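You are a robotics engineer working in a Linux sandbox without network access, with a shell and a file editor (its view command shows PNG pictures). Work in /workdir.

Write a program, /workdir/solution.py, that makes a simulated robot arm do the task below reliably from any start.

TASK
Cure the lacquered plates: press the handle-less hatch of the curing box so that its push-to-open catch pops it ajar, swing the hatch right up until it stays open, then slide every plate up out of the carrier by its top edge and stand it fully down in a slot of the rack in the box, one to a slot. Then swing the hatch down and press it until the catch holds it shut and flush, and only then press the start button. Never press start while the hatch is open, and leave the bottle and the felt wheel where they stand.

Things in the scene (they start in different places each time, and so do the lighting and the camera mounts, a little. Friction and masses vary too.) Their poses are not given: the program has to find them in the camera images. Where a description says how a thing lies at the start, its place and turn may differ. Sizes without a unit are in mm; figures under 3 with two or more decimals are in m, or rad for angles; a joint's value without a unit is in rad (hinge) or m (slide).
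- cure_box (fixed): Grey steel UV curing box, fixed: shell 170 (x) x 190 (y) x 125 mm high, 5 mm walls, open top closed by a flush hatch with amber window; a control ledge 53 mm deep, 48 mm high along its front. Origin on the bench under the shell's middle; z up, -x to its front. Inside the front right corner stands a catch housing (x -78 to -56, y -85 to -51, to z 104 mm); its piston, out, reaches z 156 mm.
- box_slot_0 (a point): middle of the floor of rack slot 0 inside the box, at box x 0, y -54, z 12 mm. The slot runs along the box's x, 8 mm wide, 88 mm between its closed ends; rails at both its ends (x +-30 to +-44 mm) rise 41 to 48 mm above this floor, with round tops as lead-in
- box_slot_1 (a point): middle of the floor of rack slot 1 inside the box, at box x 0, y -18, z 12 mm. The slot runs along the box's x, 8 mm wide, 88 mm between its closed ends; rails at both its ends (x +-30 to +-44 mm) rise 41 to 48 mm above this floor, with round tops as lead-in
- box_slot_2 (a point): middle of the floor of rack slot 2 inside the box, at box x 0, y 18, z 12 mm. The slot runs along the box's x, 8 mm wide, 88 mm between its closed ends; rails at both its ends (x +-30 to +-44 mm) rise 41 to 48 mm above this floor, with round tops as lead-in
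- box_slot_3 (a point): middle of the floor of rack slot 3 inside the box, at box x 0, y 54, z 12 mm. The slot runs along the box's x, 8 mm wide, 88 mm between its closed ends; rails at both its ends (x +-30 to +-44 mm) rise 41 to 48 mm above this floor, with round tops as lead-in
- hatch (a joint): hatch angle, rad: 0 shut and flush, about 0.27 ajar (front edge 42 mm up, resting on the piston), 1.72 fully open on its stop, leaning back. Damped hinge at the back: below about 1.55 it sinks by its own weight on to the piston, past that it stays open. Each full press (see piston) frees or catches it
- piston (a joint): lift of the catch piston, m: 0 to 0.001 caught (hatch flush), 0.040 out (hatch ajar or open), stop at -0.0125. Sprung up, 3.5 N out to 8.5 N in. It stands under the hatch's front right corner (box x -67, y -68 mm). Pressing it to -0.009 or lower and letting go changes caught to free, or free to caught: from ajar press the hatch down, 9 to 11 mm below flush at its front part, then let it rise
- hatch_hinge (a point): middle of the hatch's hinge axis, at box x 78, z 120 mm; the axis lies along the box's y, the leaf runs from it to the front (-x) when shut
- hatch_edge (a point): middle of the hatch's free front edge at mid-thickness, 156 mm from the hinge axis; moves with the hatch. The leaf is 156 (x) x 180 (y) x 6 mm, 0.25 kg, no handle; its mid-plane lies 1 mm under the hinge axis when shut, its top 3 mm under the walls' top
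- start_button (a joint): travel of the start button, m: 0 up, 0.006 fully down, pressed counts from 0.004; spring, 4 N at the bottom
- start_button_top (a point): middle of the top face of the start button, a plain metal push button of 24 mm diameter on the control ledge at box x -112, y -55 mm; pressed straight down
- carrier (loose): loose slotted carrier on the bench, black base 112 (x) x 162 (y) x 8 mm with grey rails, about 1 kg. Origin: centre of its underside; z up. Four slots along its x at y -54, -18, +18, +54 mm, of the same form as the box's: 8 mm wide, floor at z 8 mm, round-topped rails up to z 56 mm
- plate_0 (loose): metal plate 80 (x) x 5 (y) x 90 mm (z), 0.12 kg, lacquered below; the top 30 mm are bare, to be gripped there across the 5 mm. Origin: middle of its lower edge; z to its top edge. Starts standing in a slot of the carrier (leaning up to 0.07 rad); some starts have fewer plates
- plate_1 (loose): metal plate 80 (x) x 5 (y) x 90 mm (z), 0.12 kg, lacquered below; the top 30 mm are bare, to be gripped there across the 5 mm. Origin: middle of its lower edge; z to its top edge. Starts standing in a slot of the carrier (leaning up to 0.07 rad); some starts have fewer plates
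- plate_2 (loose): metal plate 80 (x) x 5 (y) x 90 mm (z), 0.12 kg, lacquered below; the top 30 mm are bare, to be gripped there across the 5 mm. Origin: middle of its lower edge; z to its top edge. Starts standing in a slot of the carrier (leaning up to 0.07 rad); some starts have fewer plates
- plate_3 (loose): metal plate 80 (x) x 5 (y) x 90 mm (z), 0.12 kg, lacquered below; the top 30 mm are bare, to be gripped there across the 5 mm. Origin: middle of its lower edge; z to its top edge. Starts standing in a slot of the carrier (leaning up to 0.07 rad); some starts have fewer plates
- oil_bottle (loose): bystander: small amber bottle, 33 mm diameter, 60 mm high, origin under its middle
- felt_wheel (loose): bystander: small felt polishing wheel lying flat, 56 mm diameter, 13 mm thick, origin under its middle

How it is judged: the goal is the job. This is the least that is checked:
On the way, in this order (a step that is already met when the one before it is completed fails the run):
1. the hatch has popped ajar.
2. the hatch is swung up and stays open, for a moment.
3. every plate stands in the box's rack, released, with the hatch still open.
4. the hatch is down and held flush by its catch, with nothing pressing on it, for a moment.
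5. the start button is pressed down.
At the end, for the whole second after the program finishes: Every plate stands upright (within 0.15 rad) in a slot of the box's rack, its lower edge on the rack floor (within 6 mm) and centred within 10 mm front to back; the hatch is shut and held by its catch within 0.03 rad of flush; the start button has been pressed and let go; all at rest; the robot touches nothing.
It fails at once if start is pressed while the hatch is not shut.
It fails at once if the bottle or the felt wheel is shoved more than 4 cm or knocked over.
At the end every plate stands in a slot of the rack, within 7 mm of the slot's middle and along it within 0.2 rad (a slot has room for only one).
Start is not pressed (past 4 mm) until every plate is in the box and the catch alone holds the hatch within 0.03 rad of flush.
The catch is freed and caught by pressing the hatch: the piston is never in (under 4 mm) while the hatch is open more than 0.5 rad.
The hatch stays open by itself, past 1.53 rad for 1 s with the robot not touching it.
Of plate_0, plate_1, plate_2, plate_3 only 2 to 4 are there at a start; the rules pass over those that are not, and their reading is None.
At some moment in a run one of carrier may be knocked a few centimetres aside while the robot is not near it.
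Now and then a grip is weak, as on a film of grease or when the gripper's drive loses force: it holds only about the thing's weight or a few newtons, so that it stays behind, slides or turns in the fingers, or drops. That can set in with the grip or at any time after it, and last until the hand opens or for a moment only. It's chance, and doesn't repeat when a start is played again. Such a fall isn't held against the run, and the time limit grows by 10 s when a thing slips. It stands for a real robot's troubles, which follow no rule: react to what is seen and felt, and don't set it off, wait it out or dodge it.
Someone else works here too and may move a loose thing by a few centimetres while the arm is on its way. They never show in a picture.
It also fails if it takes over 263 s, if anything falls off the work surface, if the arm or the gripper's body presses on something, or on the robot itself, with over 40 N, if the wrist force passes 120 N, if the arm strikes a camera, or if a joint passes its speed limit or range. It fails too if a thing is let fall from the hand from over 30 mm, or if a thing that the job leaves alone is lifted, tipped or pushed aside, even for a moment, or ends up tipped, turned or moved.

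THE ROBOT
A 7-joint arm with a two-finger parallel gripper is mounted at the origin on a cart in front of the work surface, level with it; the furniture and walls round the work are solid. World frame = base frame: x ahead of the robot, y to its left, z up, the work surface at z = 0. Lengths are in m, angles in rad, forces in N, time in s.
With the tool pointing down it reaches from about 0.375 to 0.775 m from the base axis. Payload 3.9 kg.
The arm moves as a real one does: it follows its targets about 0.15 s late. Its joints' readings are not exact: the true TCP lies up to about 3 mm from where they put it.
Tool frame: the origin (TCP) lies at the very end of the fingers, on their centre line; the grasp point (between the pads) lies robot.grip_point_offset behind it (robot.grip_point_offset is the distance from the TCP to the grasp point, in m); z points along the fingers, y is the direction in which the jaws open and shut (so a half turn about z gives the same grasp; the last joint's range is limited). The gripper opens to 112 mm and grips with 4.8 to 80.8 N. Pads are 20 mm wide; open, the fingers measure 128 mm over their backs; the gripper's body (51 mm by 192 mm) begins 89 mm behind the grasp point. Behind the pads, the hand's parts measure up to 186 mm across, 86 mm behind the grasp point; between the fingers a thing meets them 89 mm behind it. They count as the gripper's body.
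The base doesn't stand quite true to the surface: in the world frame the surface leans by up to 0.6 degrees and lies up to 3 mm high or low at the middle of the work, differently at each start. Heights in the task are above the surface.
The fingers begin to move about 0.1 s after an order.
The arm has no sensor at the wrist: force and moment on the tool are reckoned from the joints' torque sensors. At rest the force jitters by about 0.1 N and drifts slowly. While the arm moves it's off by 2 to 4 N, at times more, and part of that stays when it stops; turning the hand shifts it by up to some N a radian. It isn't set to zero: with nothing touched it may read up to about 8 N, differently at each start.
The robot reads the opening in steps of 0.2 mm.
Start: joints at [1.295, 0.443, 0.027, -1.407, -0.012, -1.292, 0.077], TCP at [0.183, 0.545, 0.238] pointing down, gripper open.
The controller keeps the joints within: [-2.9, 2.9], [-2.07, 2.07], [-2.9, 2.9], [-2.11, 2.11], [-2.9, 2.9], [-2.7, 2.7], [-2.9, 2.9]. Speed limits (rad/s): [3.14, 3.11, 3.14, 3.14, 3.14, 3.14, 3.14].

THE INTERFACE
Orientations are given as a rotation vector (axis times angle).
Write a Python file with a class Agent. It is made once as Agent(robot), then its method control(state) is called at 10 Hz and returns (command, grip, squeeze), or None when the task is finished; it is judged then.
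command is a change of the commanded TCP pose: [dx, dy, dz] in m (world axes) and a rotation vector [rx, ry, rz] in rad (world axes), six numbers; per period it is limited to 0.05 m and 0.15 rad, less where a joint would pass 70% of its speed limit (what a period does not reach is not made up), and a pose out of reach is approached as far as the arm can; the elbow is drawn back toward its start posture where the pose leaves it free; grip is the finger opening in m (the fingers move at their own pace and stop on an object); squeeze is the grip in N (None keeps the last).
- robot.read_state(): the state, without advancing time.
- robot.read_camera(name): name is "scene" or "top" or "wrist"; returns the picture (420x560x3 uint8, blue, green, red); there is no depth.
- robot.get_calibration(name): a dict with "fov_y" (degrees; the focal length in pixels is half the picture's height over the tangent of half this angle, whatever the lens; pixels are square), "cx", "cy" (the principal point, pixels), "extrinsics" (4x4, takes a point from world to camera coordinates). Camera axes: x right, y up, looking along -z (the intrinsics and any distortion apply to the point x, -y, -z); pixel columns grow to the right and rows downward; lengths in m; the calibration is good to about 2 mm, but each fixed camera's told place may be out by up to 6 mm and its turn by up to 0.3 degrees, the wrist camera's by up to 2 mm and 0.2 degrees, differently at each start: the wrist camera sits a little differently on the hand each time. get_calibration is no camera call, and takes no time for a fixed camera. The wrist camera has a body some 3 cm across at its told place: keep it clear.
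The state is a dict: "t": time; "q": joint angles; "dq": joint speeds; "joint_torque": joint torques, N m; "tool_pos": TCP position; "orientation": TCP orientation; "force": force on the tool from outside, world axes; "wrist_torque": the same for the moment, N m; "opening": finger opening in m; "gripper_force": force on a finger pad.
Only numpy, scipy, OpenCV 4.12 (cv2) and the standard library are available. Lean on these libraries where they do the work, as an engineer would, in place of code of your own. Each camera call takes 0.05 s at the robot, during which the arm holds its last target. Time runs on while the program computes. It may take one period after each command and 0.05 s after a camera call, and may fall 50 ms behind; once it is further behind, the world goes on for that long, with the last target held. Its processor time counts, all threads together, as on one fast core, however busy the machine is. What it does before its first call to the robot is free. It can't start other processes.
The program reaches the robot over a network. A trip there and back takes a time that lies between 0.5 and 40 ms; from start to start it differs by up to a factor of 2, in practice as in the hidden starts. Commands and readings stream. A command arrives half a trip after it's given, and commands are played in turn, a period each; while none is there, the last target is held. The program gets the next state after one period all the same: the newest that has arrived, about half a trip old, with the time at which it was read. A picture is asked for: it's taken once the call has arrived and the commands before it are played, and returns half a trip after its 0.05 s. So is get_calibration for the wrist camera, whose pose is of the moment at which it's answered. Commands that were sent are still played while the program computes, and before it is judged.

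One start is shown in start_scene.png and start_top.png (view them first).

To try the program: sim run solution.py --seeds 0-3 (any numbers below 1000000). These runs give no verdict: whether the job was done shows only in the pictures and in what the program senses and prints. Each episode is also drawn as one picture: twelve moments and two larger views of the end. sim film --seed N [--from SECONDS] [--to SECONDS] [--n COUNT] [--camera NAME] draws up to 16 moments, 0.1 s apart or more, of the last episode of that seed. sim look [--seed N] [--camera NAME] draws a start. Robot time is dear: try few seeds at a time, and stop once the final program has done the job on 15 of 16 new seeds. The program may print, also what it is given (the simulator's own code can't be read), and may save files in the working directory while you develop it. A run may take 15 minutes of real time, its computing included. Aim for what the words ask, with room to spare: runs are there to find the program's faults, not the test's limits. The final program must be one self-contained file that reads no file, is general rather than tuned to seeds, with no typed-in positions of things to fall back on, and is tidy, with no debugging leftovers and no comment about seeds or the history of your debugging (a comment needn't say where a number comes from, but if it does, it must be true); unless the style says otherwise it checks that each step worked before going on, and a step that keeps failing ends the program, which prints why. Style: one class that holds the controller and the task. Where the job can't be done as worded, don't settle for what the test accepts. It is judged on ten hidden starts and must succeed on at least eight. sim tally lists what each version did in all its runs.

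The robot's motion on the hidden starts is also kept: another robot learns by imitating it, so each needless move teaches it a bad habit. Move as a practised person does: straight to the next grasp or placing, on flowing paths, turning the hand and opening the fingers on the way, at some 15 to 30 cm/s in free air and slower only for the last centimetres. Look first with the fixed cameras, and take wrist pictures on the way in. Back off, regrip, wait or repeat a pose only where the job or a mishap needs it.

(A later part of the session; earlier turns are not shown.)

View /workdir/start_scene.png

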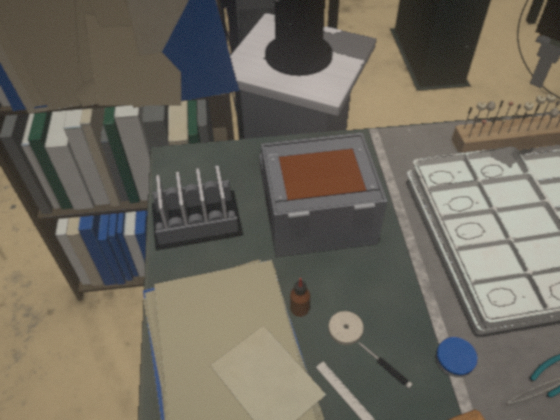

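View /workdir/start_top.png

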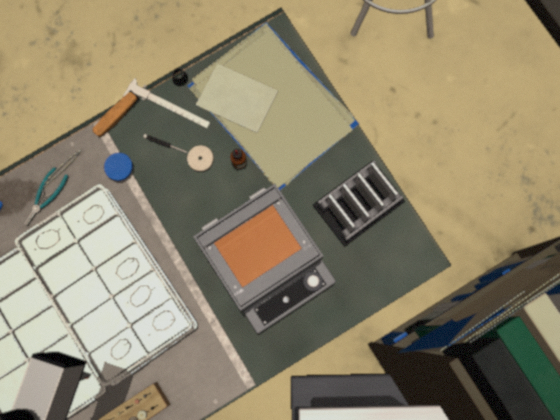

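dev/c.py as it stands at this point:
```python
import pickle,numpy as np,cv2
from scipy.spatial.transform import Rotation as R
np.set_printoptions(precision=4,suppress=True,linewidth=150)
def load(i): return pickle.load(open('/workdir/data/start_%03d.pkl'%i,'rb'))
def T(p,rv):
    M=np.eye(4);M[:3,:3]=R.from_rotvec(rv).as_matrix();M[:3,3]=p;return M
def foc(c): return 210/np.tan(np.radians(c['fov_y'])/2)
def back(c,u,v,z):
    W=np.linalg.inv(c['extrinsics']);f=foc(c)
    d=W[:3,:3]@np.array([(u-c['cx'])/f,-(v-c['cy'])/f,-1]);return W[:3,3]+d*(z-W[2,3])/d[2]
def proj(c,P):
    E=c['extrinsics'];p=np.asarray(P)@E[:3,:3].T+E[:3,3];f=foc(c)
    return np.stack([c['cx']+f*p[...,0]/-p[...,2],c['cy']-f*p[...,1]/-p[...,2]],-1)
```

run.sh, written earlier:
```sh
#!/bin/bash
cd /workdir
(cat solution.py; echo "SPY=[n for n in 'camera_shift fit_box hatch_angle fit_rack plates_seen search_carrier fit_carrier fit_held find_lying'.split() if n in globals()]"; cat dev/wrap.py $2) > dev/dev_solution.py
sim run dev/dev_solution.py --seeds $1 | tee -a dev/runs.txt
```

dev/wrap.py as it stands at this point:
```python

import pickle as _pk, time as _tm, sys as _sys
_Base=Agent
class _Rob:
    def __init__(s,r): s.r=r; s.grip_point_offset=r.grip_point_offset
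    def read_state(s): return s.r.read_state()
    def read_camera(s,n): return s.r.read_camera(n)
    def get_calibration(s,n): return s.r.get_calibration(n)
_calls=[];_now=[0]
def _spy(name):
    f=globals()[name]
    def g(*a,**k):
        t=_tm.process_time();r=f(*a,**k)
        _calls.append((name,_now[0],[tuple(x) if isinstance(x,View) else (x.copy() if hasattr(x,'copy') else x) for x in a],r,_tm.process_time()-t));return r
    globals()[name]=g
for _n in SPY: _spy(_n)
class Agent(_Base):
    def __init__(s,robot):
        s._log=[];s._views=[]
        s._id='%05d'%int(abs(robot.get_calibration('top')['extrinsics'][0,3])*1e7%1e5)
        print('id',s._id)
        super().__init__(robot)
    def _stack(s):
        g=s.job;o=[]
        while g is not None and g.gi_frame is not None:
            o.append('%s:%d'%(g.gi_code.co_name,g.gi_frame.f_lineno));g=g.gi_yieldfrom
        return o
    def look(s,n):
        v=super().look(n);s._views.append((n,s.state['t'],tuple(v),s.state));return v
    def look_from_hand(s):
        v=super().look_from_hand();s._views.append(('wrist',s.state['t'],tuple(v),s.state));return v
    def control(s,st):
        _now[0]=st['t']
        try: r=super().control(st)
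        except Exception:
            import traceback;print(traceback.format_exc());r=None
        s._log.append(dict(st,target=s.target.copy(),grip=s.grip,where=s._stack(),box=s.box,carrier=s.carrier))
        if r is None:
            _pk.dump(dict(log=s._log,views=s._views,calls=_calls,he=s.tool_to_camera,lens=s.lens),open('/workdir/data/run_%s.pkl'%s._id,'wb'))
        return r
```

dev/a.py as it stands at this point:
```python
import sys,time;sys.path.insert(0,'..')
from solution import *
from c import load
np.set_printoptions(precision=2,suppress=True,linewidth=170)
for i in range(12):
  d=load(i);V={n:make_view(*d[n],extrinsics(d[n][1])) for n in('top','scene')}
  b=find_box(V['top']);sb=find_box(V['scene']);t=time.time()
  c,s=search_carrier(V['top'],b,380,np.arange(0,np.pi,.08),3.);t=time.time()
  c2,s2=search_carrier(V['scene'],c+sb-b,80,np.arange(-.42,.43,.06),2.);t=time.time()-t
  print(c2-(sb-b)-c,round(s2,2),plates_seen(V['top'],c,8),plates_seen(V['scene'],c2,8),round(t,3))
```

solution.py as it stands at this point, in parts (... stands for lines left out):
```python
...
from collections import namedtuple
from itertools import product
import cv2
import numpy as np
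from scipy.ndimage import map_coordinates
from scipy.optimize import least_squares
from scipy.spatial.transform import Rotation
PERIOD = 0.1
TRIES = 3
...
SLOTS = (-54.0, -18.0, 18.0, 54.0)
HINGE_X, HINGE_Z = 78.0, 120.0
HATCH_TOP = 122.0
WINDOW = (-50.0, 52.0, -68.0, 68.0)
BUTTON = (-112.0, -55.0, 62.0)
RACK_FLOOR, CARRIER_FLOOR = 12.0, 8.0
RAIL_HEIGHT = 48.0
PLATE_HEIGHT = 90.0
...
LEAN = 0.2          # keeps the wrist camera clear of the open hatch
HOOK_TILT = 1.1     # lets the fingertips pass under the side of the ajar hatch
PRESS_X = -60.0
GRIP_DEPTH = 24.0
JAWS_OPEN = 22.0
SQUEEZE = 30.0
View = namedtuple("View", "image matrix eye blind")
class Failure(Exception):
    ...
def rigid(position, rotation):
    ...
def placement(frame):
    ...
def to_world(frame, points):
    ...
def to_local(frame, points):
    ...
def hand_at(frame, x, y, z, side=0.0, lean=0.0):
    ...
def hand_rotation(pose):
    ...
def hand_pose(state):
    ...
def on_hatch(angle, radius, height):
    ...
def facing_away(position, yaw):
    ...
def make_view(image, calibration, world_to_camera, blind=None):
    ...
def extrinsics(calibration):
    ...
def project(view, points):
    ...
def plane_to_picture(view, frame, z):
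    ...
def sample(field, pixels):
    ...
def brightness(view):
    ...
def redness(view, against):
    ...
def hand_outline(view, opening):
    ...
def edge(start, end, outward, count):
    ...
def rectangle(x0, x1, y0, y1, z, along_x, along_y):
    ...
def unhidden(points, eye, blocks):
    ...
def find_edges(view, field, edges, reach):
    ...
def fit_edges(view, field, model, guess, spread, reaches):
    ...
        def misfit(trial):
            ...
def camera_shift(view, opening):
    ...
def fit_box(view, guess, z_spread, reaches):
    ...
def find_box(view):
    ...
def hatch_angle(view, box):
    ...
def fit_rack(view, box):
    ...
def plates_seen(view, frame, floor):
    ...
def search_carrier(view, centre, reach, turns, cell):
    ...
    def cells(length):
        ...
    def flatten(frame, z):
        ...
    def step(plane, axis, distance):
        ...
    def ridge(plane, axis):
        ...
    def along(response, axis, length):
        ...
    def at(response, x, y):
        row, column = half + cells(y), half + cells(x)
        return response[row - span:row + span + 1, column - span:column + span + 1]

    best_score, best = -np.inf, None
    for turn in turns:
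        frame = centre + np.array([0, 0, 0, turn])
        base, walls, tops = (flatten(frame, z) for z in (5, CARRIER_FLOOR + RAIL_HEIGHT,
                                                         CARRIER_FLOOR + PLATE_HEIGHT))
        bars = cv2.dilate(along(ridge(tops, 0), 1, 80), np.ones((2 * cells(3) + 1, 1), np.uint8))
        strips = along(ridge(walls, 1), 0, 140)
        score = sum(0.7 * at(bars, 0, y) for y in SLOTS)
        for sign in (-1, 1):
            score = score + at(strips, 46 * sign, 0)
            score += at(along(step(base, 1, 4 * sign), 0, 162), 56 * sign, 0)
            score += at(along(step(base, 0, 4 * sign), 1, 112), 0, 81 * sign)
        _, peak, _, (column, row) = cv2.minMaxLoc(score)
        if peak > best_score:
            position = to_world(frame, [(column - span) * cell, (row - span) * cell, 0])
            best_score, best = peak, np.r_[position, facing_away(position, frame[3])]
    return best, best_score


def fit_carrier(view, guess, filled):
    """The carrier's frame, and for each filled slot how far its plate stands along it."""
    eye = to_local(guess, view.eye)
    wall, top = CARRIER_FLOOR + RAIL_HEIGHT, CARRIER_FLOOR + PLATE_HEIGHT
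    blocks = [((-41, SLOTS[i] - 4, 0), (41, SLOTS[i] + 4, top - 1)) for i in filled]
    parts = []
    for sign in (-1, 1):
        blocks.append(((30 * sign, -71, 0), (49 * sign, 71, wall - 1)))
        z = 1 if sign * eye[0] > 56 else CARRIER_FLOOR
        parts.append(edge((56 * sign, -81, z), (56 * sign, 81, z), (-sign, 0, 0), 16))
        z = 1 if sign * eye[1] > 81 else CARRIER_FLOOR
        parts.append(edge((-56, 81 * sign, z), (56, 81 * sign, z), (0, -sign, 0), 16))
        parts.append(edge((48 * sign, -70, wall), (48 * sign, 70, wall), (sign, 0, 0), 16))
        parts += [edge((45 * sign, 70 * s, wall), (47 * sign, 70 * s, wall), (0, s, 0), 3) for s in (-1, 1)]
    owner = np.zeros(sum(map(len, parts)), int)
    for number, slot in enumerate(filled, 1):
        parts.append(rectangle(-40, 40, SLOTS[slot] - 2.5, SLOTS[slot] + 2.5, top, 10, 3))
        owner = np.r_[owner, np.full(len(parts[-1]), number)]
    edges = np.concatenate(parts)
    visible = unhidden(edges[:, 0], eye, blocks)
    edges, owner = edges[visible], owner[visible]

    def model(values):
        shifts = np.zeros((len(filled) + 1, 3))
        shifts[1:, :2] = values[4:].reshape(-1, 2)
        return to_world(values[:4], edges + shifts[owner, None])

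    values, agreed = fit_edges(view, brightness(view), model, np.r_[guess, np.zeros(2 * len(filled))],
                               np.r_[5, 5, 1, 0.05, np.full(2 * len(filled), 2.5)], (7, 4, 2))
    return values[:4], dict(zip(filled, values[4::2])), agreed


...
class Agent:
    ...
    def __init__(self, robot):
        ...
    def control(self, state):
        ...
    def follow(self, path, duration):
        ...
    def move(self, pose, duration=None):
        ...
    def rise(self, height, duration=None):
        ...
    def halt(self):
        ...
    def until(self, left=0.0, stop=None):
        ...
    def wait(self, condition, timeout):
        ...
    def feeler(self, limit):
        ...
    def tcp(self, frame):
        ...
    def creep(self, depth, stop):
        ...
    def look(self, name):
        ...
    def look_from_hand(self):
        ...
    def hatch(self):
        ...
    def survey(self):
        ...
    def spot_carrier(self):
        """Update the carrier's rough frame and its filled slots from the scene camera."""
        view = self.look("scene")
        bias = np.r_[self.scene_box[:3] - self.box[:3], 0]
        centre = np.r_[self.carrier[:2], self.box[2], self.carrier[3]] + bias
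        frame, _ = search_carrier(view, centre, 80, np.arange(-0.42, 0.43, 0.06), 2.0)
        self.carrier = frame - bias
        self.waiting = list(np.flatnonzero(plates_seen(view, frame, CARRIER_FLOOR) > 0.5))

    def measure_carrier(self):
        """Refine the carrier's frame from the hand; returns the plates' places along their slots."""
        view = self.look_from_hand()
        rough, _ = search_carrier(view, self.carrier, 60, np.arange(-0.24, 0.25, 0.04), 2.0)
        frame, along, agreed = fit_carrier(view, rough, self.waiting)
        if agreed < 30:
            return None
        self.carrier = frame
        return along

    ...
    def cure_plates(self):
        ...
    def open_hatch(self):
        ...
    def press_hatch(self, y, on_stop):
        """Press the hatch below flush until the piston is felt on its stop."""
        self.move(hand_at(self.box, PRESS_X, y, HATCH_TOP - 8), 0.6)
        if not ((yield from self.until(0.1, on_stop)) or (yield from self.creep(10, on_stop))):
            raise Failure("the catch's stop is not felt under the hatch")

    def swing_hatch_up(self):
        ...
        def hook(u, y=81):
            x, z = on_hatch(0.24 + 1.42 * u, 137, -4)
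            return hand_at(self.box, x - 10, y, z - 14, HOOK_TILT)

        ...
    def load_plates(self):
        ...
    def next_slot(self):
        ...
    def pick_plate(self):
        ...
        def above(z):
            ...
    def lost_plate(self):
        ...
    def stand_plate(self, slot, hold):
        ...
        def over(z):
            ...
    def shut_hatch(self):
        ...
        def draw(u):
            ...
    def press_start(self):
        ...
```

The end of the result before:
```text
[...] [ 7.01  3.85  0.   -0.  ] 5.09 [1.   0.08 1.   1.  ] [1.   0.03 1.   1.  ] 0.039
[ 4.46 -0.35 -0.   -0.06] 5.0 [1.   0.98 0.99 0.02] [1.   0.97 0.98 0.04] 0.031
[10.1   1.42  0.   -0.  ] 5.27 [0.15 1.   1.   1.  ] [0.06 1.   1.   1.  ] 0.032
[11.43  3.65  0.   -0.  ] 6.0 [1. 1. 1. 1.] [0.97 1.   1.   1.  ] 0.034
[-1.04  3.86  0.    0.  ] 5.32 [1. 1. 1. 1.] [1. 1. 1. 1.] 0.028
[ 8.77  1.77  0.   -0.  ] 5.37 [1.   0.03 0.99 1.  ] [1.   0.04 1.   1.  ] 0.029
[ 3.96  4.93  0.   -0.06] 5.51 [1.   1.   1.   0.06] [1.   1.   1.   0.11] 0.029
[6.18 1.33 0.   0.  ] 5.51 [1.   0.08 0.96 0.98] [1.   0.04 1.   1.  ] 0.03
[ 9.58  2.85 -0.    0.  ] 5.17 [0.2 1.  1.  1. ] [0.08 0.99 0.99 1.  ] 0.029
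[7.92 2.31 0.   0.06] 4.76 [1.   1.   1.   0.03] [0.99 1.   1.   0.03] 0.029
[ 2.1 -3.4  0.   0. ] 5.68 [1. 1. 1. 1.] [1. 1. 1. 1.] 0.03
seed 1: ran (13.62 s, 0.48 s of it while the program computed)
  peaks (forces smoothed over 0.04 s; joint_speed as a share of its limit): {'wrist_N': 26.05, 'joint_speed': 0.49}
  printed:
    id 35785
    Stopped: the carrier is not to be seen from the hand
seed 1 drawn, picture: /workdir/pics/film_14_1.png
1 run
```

```bash
cd /workdir/dev; cat > sh.py <<'E'
import sys,pickle;sys.path.insert(0,'/workdir')
from solution import *
np.set_printoptions(precision=1,suppress=True,linewidth=190)
def ld(i): return pickle.load(open('/workdir/data/run_%s.pkl'%i,'rb'))
def calls(d):
  with np.printoptions(precision=3):
    for n,t,a,r,dt in d['calls']: print('%.2f'%t,n,str(r).replace('np.float64','').replace('np.int64',''),'%.3f'%dt)
def trace(d,t0=0,t1=999):
  for l in d['log']:
    if t0<=l['t']<=t1:
      b=l['box'];Rz=placement(b)[:3,:3]
      print('%.2f'%l['t'],to_local(b,l['tool_pos']*1e3),to_local(b,l['target'][:3]),'F',l['force']@Rz,'o%.1f g%.1f'%(l['opening']*1e3,l['gripper_force']),' '.join(l['where'][-3:-1]))
def dots(im,v,pts,k,col=(255,255,0)):
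  for q in project(v,pts).reshape(-1,2):cv2.circle(im,tuple(np.round((q+.5)*k-.5).astype(int)),1,col,-1)
def car_pts(): return np.concatenate([rectangle(-56,56,-81,81,8,14,14),rectangle(44,48,-70,70,56,2,14),rectangle(-48,-44,-70,70,56,2,14)]+[rectangle(-40,40,y-2.5,y+2.5,98,10,2) for y in SLOTS])[:,0]
def mont(I,n=3,f='/workdir/m.png'):
  I=I+[I[0]*0]*(-len(I)%n);cv2.imwrite(f,np.vstack([np.hstack(I[k:k+n]) for k in range(0,len(I),n)]))
if __name__=='__main__':
  d=ld(sys.argv[1]);calls(d)
  if len(sys.argv)>2: trace(d,float(sys.argv[2]),float(sys.argv[3]))
E
python3 sh.py 35785 0 11; cat > a.py <<'E'
from sh import *
d=ld('35785');I=[]
for n,t,a,r,dt in d['calls']:
  if n in('search_carrier','fit_carrier'):
    v=View(*a[0]);im=cv2.resize(v.image,None,fx=3,fy=3,interpolation=cv2.INTER_CUBIC);dots(im,v,to_world(r[0],car_pts()),3)
    c=(project(v,r[0][:3]+[0,0,50])*3).astype(int);im=cv2.getRectSubPix(im,(660,560),tuple(map(float,c)));cv2.putText(im,'%s %.1f'%(n,t),(5,20),0,.7,(0,255,255),2);I.append(im)
mont(I[:9])
E
python3 a.py
```

View /workdir/m.png

```text
0.00 camera_shift 0.11706043663368983 0.012
0.00 fit_box [486.551 275.517  -0.      0.626] 0.012
0.00 fit_box [498.929 270.202  -0.      0.634] 0.012
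0.00 search_carrier (array([595.665,  70.129,  -0.   ,   0.605]), 5.7711992263793945) 0.356
0.00 plates_seen [1. 1. 1. 1.] 0.000
2.23 fit_box [487.141 269.455   0.445   0.639] 0.007
4.59 hatch_angle 0.26 0.004
7.86 hatch_angle 1.62 0.004
8.72 search_carrier (array([625.163,  73.391,  -0.   ,   0.605]), 6.128830909729004) 0.040
8.72 plates_seen [0.957 1.    1.    0.996] 0.004
9.39 search_carrier (array([598.568,  62.411,   0.445,   0.605]), 5.12182092666626) 0.024
9.39 fit_carrier (array([599.381,  63.097,  -4.325,   0.605]), {(0): (-0.984532155108129), (1): (-1.420792932951039), (2): (-1.7842098085776732), (3): (-0.2903785632093836)}, 105) 0.016
9.39 search_carrier (array([625.973,  74.083,  -0.   ,   0.605]), 5.7725701332092285) 0.036
9.39 plates_seen [0.962 1.    0.837 0.822] 0.000
9.92 search_carrier (array([599.381,  63.097,   0.445,   0.605]), 5.020730018615723) 0.039
9.92 fit_carrier (array([599.645,  62.966,  -4.895,   0.602]), {(0): (-1.007950715926106), (1): (-1.5247572595689203), (2): (-1.9338138330963999), (3): (-0.3756543560958082)}, 93) 0.032
9.92 search_carrier (array([625.135,  75.555,  -0.   ,   0.602]), 5.739258289337158) 0.048
9.92 plates_seen [0.926 1.    0.823 0.868] 0.000
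10.49 search_carrier (array([599.645,  62.966,   0.445,   0.602]), 5.000067234039307) 0.038
10.49 fit_carrier (array([599.733,  62.966,  -5.034,   0.602]), {(0): (-1.0642073921850455), (1): (-1.644951447832475), (2): (-2.0797477936507414), (3): (-0.5807794257075584)}, 91) 0.040
10.49 search_carrier (array([625.221,  75.557,  -0.   ,   0.602]), 5.719634532928467) 0.052
10.49 plates_seen [0.919 1.    0.831 0.862] 0.000
11.07 search_carrier (array([599.733,  62.966,   0.445,   0.602]), 4.971186637878418) 0.027
11.07 fit_carrier (array([599.611,  62.827,  -5.127,   0.604]), {(0): (-1.0160508599147617), (1): (-1.6324289379153514), (2): (-1.8060236154801013), (3): (-0.4449402753719538)}, 88) 0.020
11.07 search_carrier (array([625.083,  75.437,  -0.   ,   0.604]), 5.750260829925537) 0.032
11.07 plates_seen [0.92  1.    0.827 0.852] 0.004
11.60 search_carrier (array([599.611,  62.827,   0.445,   0.604]), 4.980072021484375) 0.028
11.60 fit_carrier (array([599.627,  62.879,  -4.892,   0.604]), {(0): (-1.1732430604695885), (1): (-1.488383372215441), (2): (-1.8721263094342808), (3): (-0.46735226074242464)}, 91) 0.032
11.60 search_carrier (array([625.098,  75.491,  -0.   ,   0.604]), 5.716527938842773) 0.028
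11.60 plates_seen [0.926 1.    0.811 0.829] 0.004
12.18 search_carrier (array([599.627,  62.879,   0.445,   0.604]), 4.979281425476074) 0.035
12.18 fit_carrier (array([599.6  ,  62.957,  -4.928,   0.603]), {(0): (-1.146207509178747), (1): (-1.4949085853990367), (2): (-1.8228155342132655), (3): (-0.3942083595663995)}, 88) 0.032
0.00 [-88.  395.8 237.8] [-87.7 392.3 237.3] F [-1.9 -2.5 -0.9] o112.1 g0.0 cure_plates:530 open_hatch:538
0.53 [-88.  395.8 237.8] [-86.9 382.3 235.8] F [-1.9 -2.4 -1. ] o112.1 g0.0 cure_plates:530 open_hatch:538
0.63 [-88.5 395.2 237.8] [-85.7 366.9 233.5] F [-1.9 -1.4 -0.7] o105.3 g0.0 cure_plates:530 open_hatch:538
0.73 [-88.1 388.5 236.6] [-84.  346.6 230.4] F [-2.7 -0.2 -1.7] o93.5 g0.0 cure_plates:530 open_hatch:538
0.83 [-86.6 374.7 234.8] [-82.1 322.6 226.8] F [-0.5 -1.2 -0.8] o81.1 g0.0 cure_plates:530 open_hatch:538
0.93 [-84.5 356.  232.3] [-80.  295.5 222.7] F [-1.8 -0.3 -1.3] o68.7 g0.0 cure_plates:530 open_hatch:538
1.03 [-82.3 333.5 229.2] [-77.6 266.3 218.3] F [-1.8 -2.3  0.4] o56.0 g0.0 cure_plates:530 open_hatch:538
1.13 [-80.1 308.1 225.6] [-75.2 235.8 213.7] F [-0.7 -1.6 -0.3] o43.6 g0.0 cure_plates:530 open_hatch:538
1.23 [-77.8 280.3 221.5] [-72.7 204.9 209.1] F [-1.7 -0.8 -0.9] o31.2 g0.0 cure_plates:530 open_hatch:538
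1.33 [-75.4 250.8 217.2] [-70.3 174.4 204.5] F [-2.2 -2.9  0. ] o18.5 g0.0 cure_plates:530 open_hatch:538
1.43 [-72.9 220.4 212.7] [-68.  145.2 200.1] F [-1.9 -0.8 -1.2] o6.1 g0.0 cure_plates:530 open_hatch:538
1.53 [-70.6 189.9 208.2] [-65.8 118.2 196. ] F [-0.9 -1.1 -0.8] o0.7 g0.0 cure_plates:530 open_hatch:538
1.63 [-68.3 160.3 203.8] [-63.9  94.1 192.4] F [-2.4 -1.7 -0.7] o0.4 g0.0 cure_plates:530 open_hatch:538
1.73 [-66.1 132.4 200.9] [-62.3  73.9 189.4] F [-2.2 -1.2 -0.6] o0.4 g0.0 cure_plates:530 open_hatch:538
1.83 [-63.9 107.1 199.3] [-61.1  58.4 184.5] F [-3.8 -1.7 -0.8] o0.4 g0.0 cure_plates:530 open_hatch:540
1.93 [-62.1  85.  196.7] [-60.3  48.5 176.6] F [-1.7 -2.3 -0.6] o0.4 g0.0 cure_plates:530 open_hatch:540
2.03 [-60.8  67.2 192.3] [-60.   45.  167.3] F [-1.7 -1.9 -0.5] o0.4 g0.0 cure_plates:530 open_hatch:540
2.13 [-59.8  54.8 184.7] [-60.   45.  157.7] F [-3.4 -1.8 -1. ] o0.4 g0.0 cure_plates:530 open_hatch:540
2.23 [-56.   53.  174.2] [-56.7  50.4 147.3] F [-2.1 -2.5 -0.7] o0.4 g0.0 cure_plates:530 open_hatch:546
2.39 [-56.6  49.2 160.4] [-57.6  48.9 138. ] F [-1.7 -1.1 -1.1] o0.4 g0.0 cure_plates:530 open_hatch:546
2.49 [-56.2  49.9 152.4] [-58.7  47.1 132.1] F [-2.7 -0.5 -1. ] o0.4 g0.0 cure_plates:530 open_hatch:546
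2.59 [-57.   49.4 143.5] [-59.6  45.6 128.2] F [-2.2 -0.8 -1.7] o0.4 g0.0 open_hatch:547 press_hatch:572
2.69 [-58.1  48.1 136.2] [-60.   45.  124.4] F [-2.6 -1.4 -1.2] o0.4 g0.0 open_hatch:547 press_hatch:572
2.79 [-59.   46.8 131.1] [-60.  45. 121.] F [-2.5 -0.4 -1.8] o0.4 g0.0 open_hatch:547 press_hatch:572
2.89 [-59.4  46.2 127. ] [-60.   45.  117.6] F [-3.2 -1.  -0.9] o0.4 g0.0 open_hatch:547 press_hatch:572
2.99 [-59.6  46.2 123.4] [-60.  45. 115.] F [-3.5 -1.1  1.5] o0.4 g1.6 open_hatch:547 press_hatch:572
3.09 [-59.6  46.2 120.6] [-60.   45.  112.8] F [-4.9  0.2  7.6] o0.4 g4.1 press_hatch:572 creep:467
3.19 [-59.6  46.2 117.9] [-60.   45.  111.6] F [-4.8 -0.3  8. ] o0.4 g4.4 press_hatch:572 creep:467
3.29 [-59.5  46.2 115.5] [-60.   45.  110.4] F [-4.5 -0.6  8.3] o0.4 g4.5 press_hatch:572 creep:467
3.39 [-59.5  46.2 113.8] [-60.   45.  109.2] F [-4.9  0.   8.6] o0.4 g4.5 press_hatch:572 creep:467
3.49 [-59.4  46.2 112.5] [-60.  45. 108.] F [-4.2 -0.1  8.4] o0.4 g4.6 press_hatch:572 creep:467
3.59 [-59.3  46.2 111.3] [-60.   45.  106.8] F [-3.3  0.1  8.4] o0.4 g4.8 press_hatch:572 creep:467
3.69 [-59.2  46.2 110.4] [-60.   45.  112.2] F [-5.5  0.8 17.2] o0.4 g9.5 cure_plates:530 open_hatch:549
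3.79 [-59.2  46.2 110.1] [-60.   45.  125.8] F [-7.6  2.  22.7] o0.4 g12.4 cure_plates:530 open_hatch:549
3.89 [-59.3  46.1 110.3] [-60.   45.  143.4] F [-1.   1.9 15.4] o0.4 g8.5 cure_plates:530 open_hatch:549
3.99 [-60.2  46.1 115.8] [-60.1  46.3 161. ] F [ 0.1 -0.8  0.6] o0.4 g1.5 cure_plates:530 open_hatch:551
4.09 [-62.2  45.3 128.8] [-60.3  50.  174.6] F [-1.5 -0.5 -2.7] o0.4 g0.3 cure_plates:530 open_hatch:551
4.19 [-62.5  44.4 144.7] [-60.6  55.5 180. ] F [-3.  -3.6 -1.4] o0.4 g0.0 cure_plates:530 open_hatch:551
4.29 [-62.2  47.3 158.9] [-61.   62.4 180. ] F [-2.4 -0.8  0. ] o0.4 g0.0 cure_plates:530 open_hatch:551
4.39 [-62.8  51.1 168.1] [-61.5  70.2 180. ] F [-3.7 -2.  -2.7] o0.4 g0.0 cure_plates:530 open_hatch:551
4.49 [-62.2  57.3 175.1] [-62.   78.5 180. ] F [-2.3 -2.9  0.1] o0.4 g0.0 cure_plates:530 open_hatch:551
4.59 [-62.9  64.9 176.5] [-62.5  86.8 180. ] F [-2.9 -0.7  0.6] o0.4 g0.0 open_hatch:559 swing_hatch_up:581
4.76 [-64.8  77.5 174.5] [-63.   94.6 180. ] F [-2.5 -0.2  0.7] o0.4 g0.0 open_hatch:559 swing_hatch_up:581
4.86 [-64.9  81.6 176. ] [-63.5 101.5 177.5] F [-2.4 -2.   1. ] o0.4 g0.0 open_hatch:559 swing_hatch_up:583
4.96 [-65.1  88.6 175.3] [-64.1 107.  171. ] F [-2.8 -0.7 -0.4] o0.4 g0.0 open_hatch:559 swing_hatch_up:583
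5.06 [-65.4  96.1 172.8] [-64.7 110.7 162.2] F [-2.8  1.5 -0.1] o0.4 g0.0 open_hatch:559 swing_hatch_up:583
5.16 [-65.8 102.5 167.6] [-65.2 112.  152.5] F [-2.4  1.9  1.5] o0.4 g0.0 open_hatch:559 swing_hatch_up:583
5.26 [-66.3 107.2 159.8] [-65.6 112.  143.7] F [-2.1  2.2 -0.3] o0.4 g0.0 open_hatch:559 swing_hatch_up:583
5.36 [-67.  109.7 150.8] [-65.9 112.  137.2] F [-3.   1.2 -0.1] o0.4 g0.0 open_hatch:559 swing_hatch_up:583
5.46 [-67.3 110.4 143.6] [-66.  109.7 134.7] F [-3.4  1.1  0.3] o0.4 g0.0 open_hatch:559 swing_hatch_up:585
5.56 [-67.4 109.9 140.1] [-66.  104.  134.7] F [-2.5  1.4  0. ] o0.4 g0.0 open_hatch:559 swing_hatch_up:585
5.66 [-66.3 109.4 137.6] [-66.   96.5 134.7] F [-3.6  2.2 -0.1] o0.4 g0.0 open_hatch:559 swing_hatch_up:585
5.76 [-64.3 107.6 136.3] [-66.   89.  134.7] F [-2.9  1.5  0.9] o0.4 g0.0 open_hatch:559 swing_hatch_up:585
5.86 [-65.1 102.4 135.1] [-66.   83.3 134.7] F [-3.8  1.4  0.1] o0.4 g0.0 open_hatch:559 swing_hatch_up:585
5.96 [-65.8  95.5 133.8] [-65.5  81.  136.8] F [-3.5  2.7 -0.1] o0.4 g0.0 open_hatch:559 swing_hatch_up:587
6.06 [-66.2  88.3 133.6] [-64.   81.  142.8] F [-2.2  0.9 -0.3] o0.4 g0.0 open_hatch:559 swing_hatch_up:587
6.16 [-65.7  83.7 135.9] [-61.1  81.  151.9] F [-3.3  2.  -1.2] o0.4 g0.0 open_hatch:559 swing_hatch_up:587
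6.26 [-64.3  82.  139.9] [-56.4  81.  163.5] F [-3.3  2.7 -0.5] o0.4 g0.0 open_hatch:559 swing_hatch_up:587
6.36 [-62.7  81.2 146.2] [-49.5  81.  176.5] F [-3.3  3.8 -3.2] o0.4 g1.2 open_hatch:559 swing_hatch_up:587
6.46 [-58.7  81.3 157.5] [-40.3  81.  190. ] F [-3.4  2.1 -2.7] o0.4 g1.0 open_hatch:559 swing_hatch_up:587
6.56 [-52.6  81.1 170.5] [-28.6  81.  203.2] F [-3.2  3.  -1.9] o0.4 g1.0 open_hatch:559 swing_hatch_up:587
6.66 [-44.2  81.  184.2] [-14.9  81.  215.1] F [-5.2  2.6 -0.2] o0.4 g0.9 open_hatch:559 swing_hatch_up:587
6.76 [-33.6  81.  197.5] [  0.2  81.  225.1] F [-6.2  0.9 -0.1] o0.4 g0.9 open_hatch:559 swing_hatch_up:587
6.86 [-21.1  80.9 210.1] [ 16.   81.  232.8] F [-4.1  1.5 -0.7] o0.4 g0.8 open_hatch:559 swing_hatch_up:587
6.96 [ -6.3  80.8 222.9] [ 31.5  81.  238.1] F [-2.4  1.3 -1.1] o0.4 g0.7 open_hatch:559 swing_hatch_up:587
7.06 [  9.1  79.9 234.5] [ 45.9  81.  241.3] F [-3.7  0.8 -1.5] o0.4 g0.6 open_hatch:559 swing_hatch_up:587
7.16 [ 24.3  78.3 242.8] [ 58.3  81.  242.7] F [-4.   2.5 -1.4] o0.4 g0.5 open_hatch:559 swing_hatch_up:587
7.26 [ 38.8  77.9 247.5] [ 67.9  81.  243.1] F [-3.6  1.6 -0.9] o0.4 g0.4 open_hatch:559 swing_hatch_up:587
7.36 [ 51.8  77.7 250.2] [ 74.   81.  242.9] F [-4.   1.1  0.1] o0.4 g0.3 open_hatch:559 swing_hatch_up:587
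7.46 [ 62.5  77.4 251.4] [ 76.2  81.  242.8] F [-3.8  2.5 -0.9] o0.4 g0.2 open_hatch:559 swing_hatch_up:587
7.56 [ 70.2  77.4 251.4] [ 71.3  80.2 242.6] F [-3.1  1.2  0.9] o0.4 g0.1 open_hatch:559 swing_hatch_up:589
7.66 [ 74.   78.5 248.7] [ 59.1  78.1 242.1] F [-1.8  0.6 -0.5] o0.4 g0.0 open_hatch:559 swing_hatch_up:589
7.76 [ 73.1  78.1 247.2] [ 43.1  75.5 241.4] F [-0.8  1.2  1.8] o0.4 g0.0 open_hatch:559 swing_hatch_up:589
7.86 [ 64.6  76.  241.2] [ 26.5  68.8 239.4] F [-2.   0.5 -0.8] o0.4 g0.0 load_plates:595 pick_plate:614
8.03 [ 47.3  74.2 240.1] [ 12.5  55.5 235.1] F [-1.5  0.9  0.5] o0.4 g0.0 load_plates:595 pick_plate:614
8.12 [ 35.7  69.7 237.5] [  4.9  37.4 229.1] F [-1.7  1.9 -0.1] o7.2 g0.0 load_plates:595 pick_plate:614
8.22 [ 22.8  61.5 234.3] [  1.4  15.6 221.8] F [-2.1  2.8 -0.7] o18.5 g0.0 load_plates:595 pick_plate:614
8.32 [ 13.4  48.7 229.8] [ -2.5  -9.5 213.5] F [-2.4  1.5  0.5] o21.6 g0.0 load_plates:595 pick_plate:614
8.43 [  7.4  29.4 223.4] [ -6.8 -36.5 204.4] F [-3.8  1.9 -0.6] o22.0 g0.0 load_plates:595 pick_plate:614
8.53 [  2.5   5.2 215.6] [-11.2 -64.3 195.1] F [-2.   1.8 -0.6] o22.0 g0.0 load_plates:595 pick_plate:614
8.62 [ -3.1 -23.2 207.4] [-15.4 -91.3 186.1] F [-2.4  1.1  1.5] o22.0 g0.0 load_plates:595 pick_plate:614
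8.72 [ -8.6 -50.1 197.7] [ -18.2 -117.1  174.8] F [-2.4  0.2 -1.1] o22.0 g0.0 load_plates:595 pick_plate:618
8.89 [-15.6 -88.  187. ] [ -18.7 -140.5  160.2] F [-3.2  0.2  0.9] o22.0 g0.0 load_plates:595 pick_plate:618
8.99 [ -17.5 -104.9  177.2] [ -17.7 -159.7  144.9] F [-1.8  0.1  0.1] o22.0 g0.0 load_plates:595 pick_plate:618
9.09 [ -21.9 -125.9  164.4] [ -15.7 -173.1  131.6] F [-3.8 -1.8 -1.2] o22.0 g0.0 load_plates:595 pick_plate:618
9.19 [ -21.4 -147.3  153.6] [ -13.4 -178.7  122.9] F [-2.9 -1.6  0.8] o22.0 g0.0 load_plates:595 pick_plate:618
9.29 [ -20.1 -164.4  140.9] [ -12.2 -179.4  120. ] F [-2.2 -0.9 -0.8] o22.0 g0.0 load_plates:595 pick_plate:618
9.39 [ -18.7 -174.8  130.2] [ -12.1 -179.4  120. ] F [-3.6 -2.4 -2.2] o22.0 g0.0 load_plates:595 pick_plate:618
9.62 [ -13.7 -178.6  122. ] [ -11.7 -179.3  120. ] F [-2.6 -1.2 -0.4] o22.0 g0.0 load_plates:595 pick_plate:618
9.72 [ -12.4 -178.3  121.6] [ -11.3 -179.3  120. ] F [-2.5 -1.2 -0.1] o22.0 g0.0 load_plates:595 pick_plate:618
9.82 [ -11.6 -178.3  121.4] [ -11.2 -179.3  120. ] F [-3.5 -1.  -0.1] o22.0 g0.0 load_plates:595 pick_plate:618
9.92 [ -11.2 -178.5  121.1] [ -11.1 -179.   120. ] F [-3.8 -0.8 -0.6] o22.0 g0.0 load_plates:595 pick_plate:618
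10.19 [ -10.9 -178.9  120.7] [ -11.  -178.5  120. ] F [-3.6 -1.5 -0.6] o22.0 g0.0 load_plates:595 pick_plate:618
10.29 [ -10.7 -178.8  120.7] [ -10.9 -177.9  120. ] F [-3.6 -1.5 -0.7] o22.0 g0.0 load_plates:595 pick_plate:618
10.39 [ -10.5 -178.7  120.7] [ -10.8 -177.6  120. ] F [-3.7 -1.6 -0.5] o22.0 g0.0 load_plates:595 pick_plate:618
10.49 [ -10.3 -178.7  120.7] [ -10.8 -177.6  120. ] F [-3.2 -1.5 -0.1] o22.0 g0.0 load_plates:595 pick_plate:618
10.78 [ -10.  -178.7  120.7] [ -10.8 -177.6  120. ] F [-3.3 -1.8 -0.6] o22.0 g0.0 load_plates:595 pick_plate:618
10.88 [ -10.  -178.8  120.7] [ -10.8 -177.7  120. ] F [-2.8 -1.9 -0.6] o22.0 g0.0 load_plates:595 pick_plate:618
10.97 [  -9.9 -178.6  120.7] [ -10.8 -177.7  120. ] F [-2.8 -1.9 -0.6] o22.0 g0.0 load_plates:595 pick_plate:618
```

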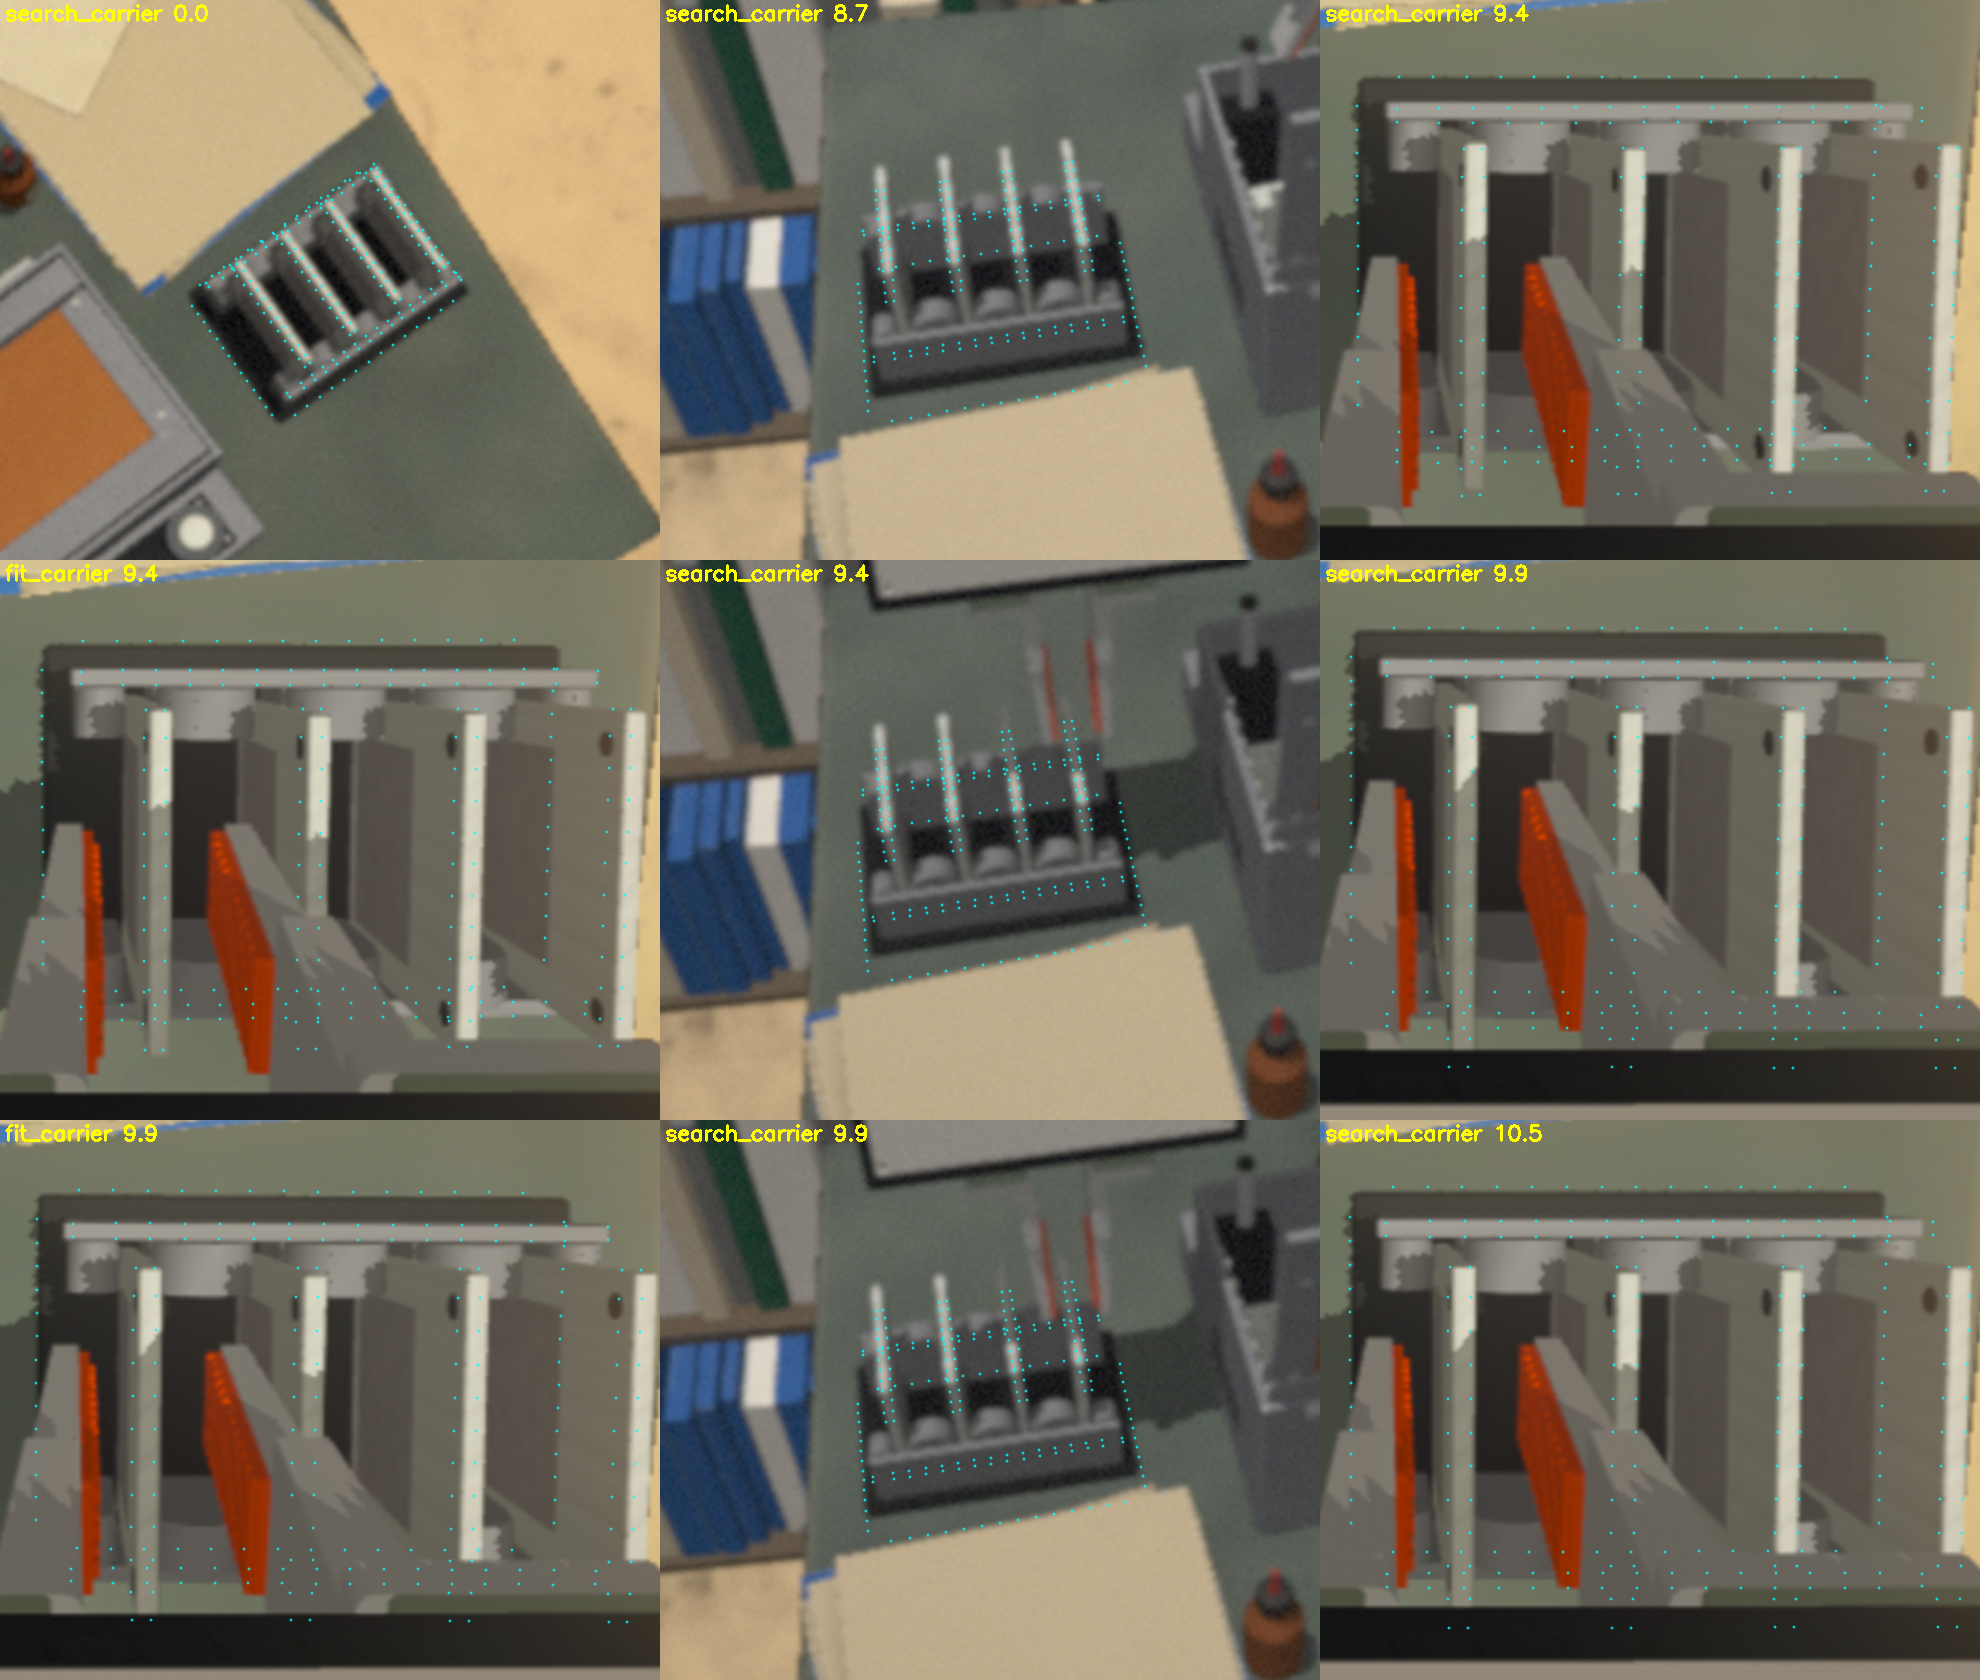

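```bash
cd /workdir; python3 - <<'E'
s=open('solution.py').read()
a=s.index("        base, walls, tops =");b=s.index("        _, peak, _, (column")
s=s[:a]+'''        base, walls, tops = (flatten(frame, z) for z in (2, CARRIER_FLOOR + RAIL_HEIGHT,
                                                         CARRIER_FLOOR + PLATE_HEIGHT))
        lean = np.ones((2 * cells(3) + 1, 1), np.uint8)
        bars, beyond = (cv2.dilate(along(ridge(tops, 0), 1, length), lean) for length in (80, 24))
        far_end = -53 * np.sign(to_local(frame, view.eye)[0])
        strips = along(ridge(walls, 1), 0, 140)
        score = sum(0.8 * at(bars, 0, y) - 0.4 * at(beyond, far_end, y) for y in SLOTS)
        for sign in (-1, 1):
            score += at(strips, 46 * sign, 0)
            score += at(along(step(base, 1, 4 * sign), 0, 162), 56 * sign, 0)
            score += at(along(step(base, 0, 4 * sign), 1, 112), 0, 81 * sign)
'''+s[b:]
s=s.replace('''        self.carrier = frame - bias
''','''        if np.linalg.norm((frame - centre)[:2]) > 15 or abs(frame[3] - centre[3]) > 0.1:
            self.carrier = frame - bias
''')
s=s.replace("on_hatch(0.24 + 1.42 * u, 137, -4)","on_hatch(0.24 + 1.44 * u, 137 - 7 * u, -4)").replace("HATCH_TOP - 8), 0.6","HATCH_TOP - 10), 0.6")
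open('solution.py','w').write(s)
E
cd dev; cat > a.py <<'E'
import sys,time;sys.path.insert(0,'..')
from solution import *
from c import load
np.set_printoptions(precision=2,suppress=True,linewidth=170)
for i in range(12):
  d=load(i);V={n:make_view(*d[n],extrinsics(d[n][1])) for n in('top','scene')}
  b=find_box(V['top']);sb=find_box(V['scene']);t=time.time()
  c,s=search_carrier(V['top'],b,380,np.arange(0,np.pi,.08),3.);t=time.time()
  c2,s2=search_carrier(V['scene'],c+sb-b,80,np.arange(-.42,.43,.06),2.);t=time.time()-t
  print(c2-(sb-b)-c,round(s2,2),plates_seen(V['top'],c,8),plates_seen(V['scene'],c2,8),round(t,3))
E
python3 a.py; ./run.sh 1
```

```text
[-0.49 -2.79 -0.   -0.  ] 6.13 [1. 1. 1. 1.] [1. 1. 1. 1.] 0.06
[ 0.  0.  0. -0.] 5.22 [1.   0.08 1.   1.  ] [1.   0.03 1.   1.  ] 0.034
[-2.75 -3.53 -0.   -0.  ] 5.04 [1.   0.98 0.99 0.02] [0.99 0.97 0.99 0.03] 0.038
[ 2.55 -1.23  0.    0.  ] 5.27 [0.15 1.   1.   1.  ] [0.06 1.   1.   1.  ] 0.037
[1.91 0.61 0.   0.  ] 6.08 [1. 1. 1. 1.] [1. 1. 1. 1.] 0.035
[-2.45  1.41  0.    0.  ] 5.7 [1. 1. 1. 1.] [0.99 1.   1.   1.  ] 0.033
[ 0.88 -4.38  0.    0.  ] 5.32 [1.   0.03 0.99 1.  ] [1.   0.04 1.   1.  ] 0.041
[-2.8   0.43  0.    0.  ] 5.36 [1.   1.   1.   0.06] [1.   1.   0.99 0.1 ] 0.045
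[-2.43 -3.76  0.   -0.  ] 5.35 [1.   0.08 0.96 0.98] [1.   0.03 1.   1.  ] 0.055
[-1.35 -2.49 -0.    0.  ] 5.26 [0.2 1.  1.  1. ] [0.08 1.   0.99 1.  ] 0.035
[ 2.02 -3.45  0.    0.06] 4.86 [1.   1.   1.   0.03] [1.   1.   1.   0.03] 0.034
[-0.97 -5.57  0.    0.06] 5.91 [1. 1. 1. 1.] [0.98 0.99 0.99 1.  ] 0.044
seed 1: ran (46.09 s, 0.17 s of it while the program computed)
  peaks (forces smoothed over 0.04 s; joint_speed as a share of its limit): {'wrist_N': 58.26, 'joint_speed': 0.49}; upsets: ['carrier knocked at 37.5 s']
  printed:
    id 35785
    placed at [ 0.42307366 53.98634882  8.40225612] [ 2.500027    0.15303062 66.87284923]
    placed at [ 0.78979375 17.46232289  9.03379661] [ 2.5591827   0.44720246 66.7087123 ]
    placed at [  0.62662838 -18.53329989  11.15507615] [ 2.648673    0.52873183 66.69835794]
    placed at [  0.5569731  -54.59546326   8.59123593] [ 2.72288168  0.61665058 66.71385351]
    in box [0.76471647 0.85000006 0.80567714 0.9923697 ] [3, 2, 1, 0]
    button at [-113.93669935  -56.75555538   63.95025809]
seed 1 drawn, picture: /workdir/pics/film_15_1.png
1 run
```

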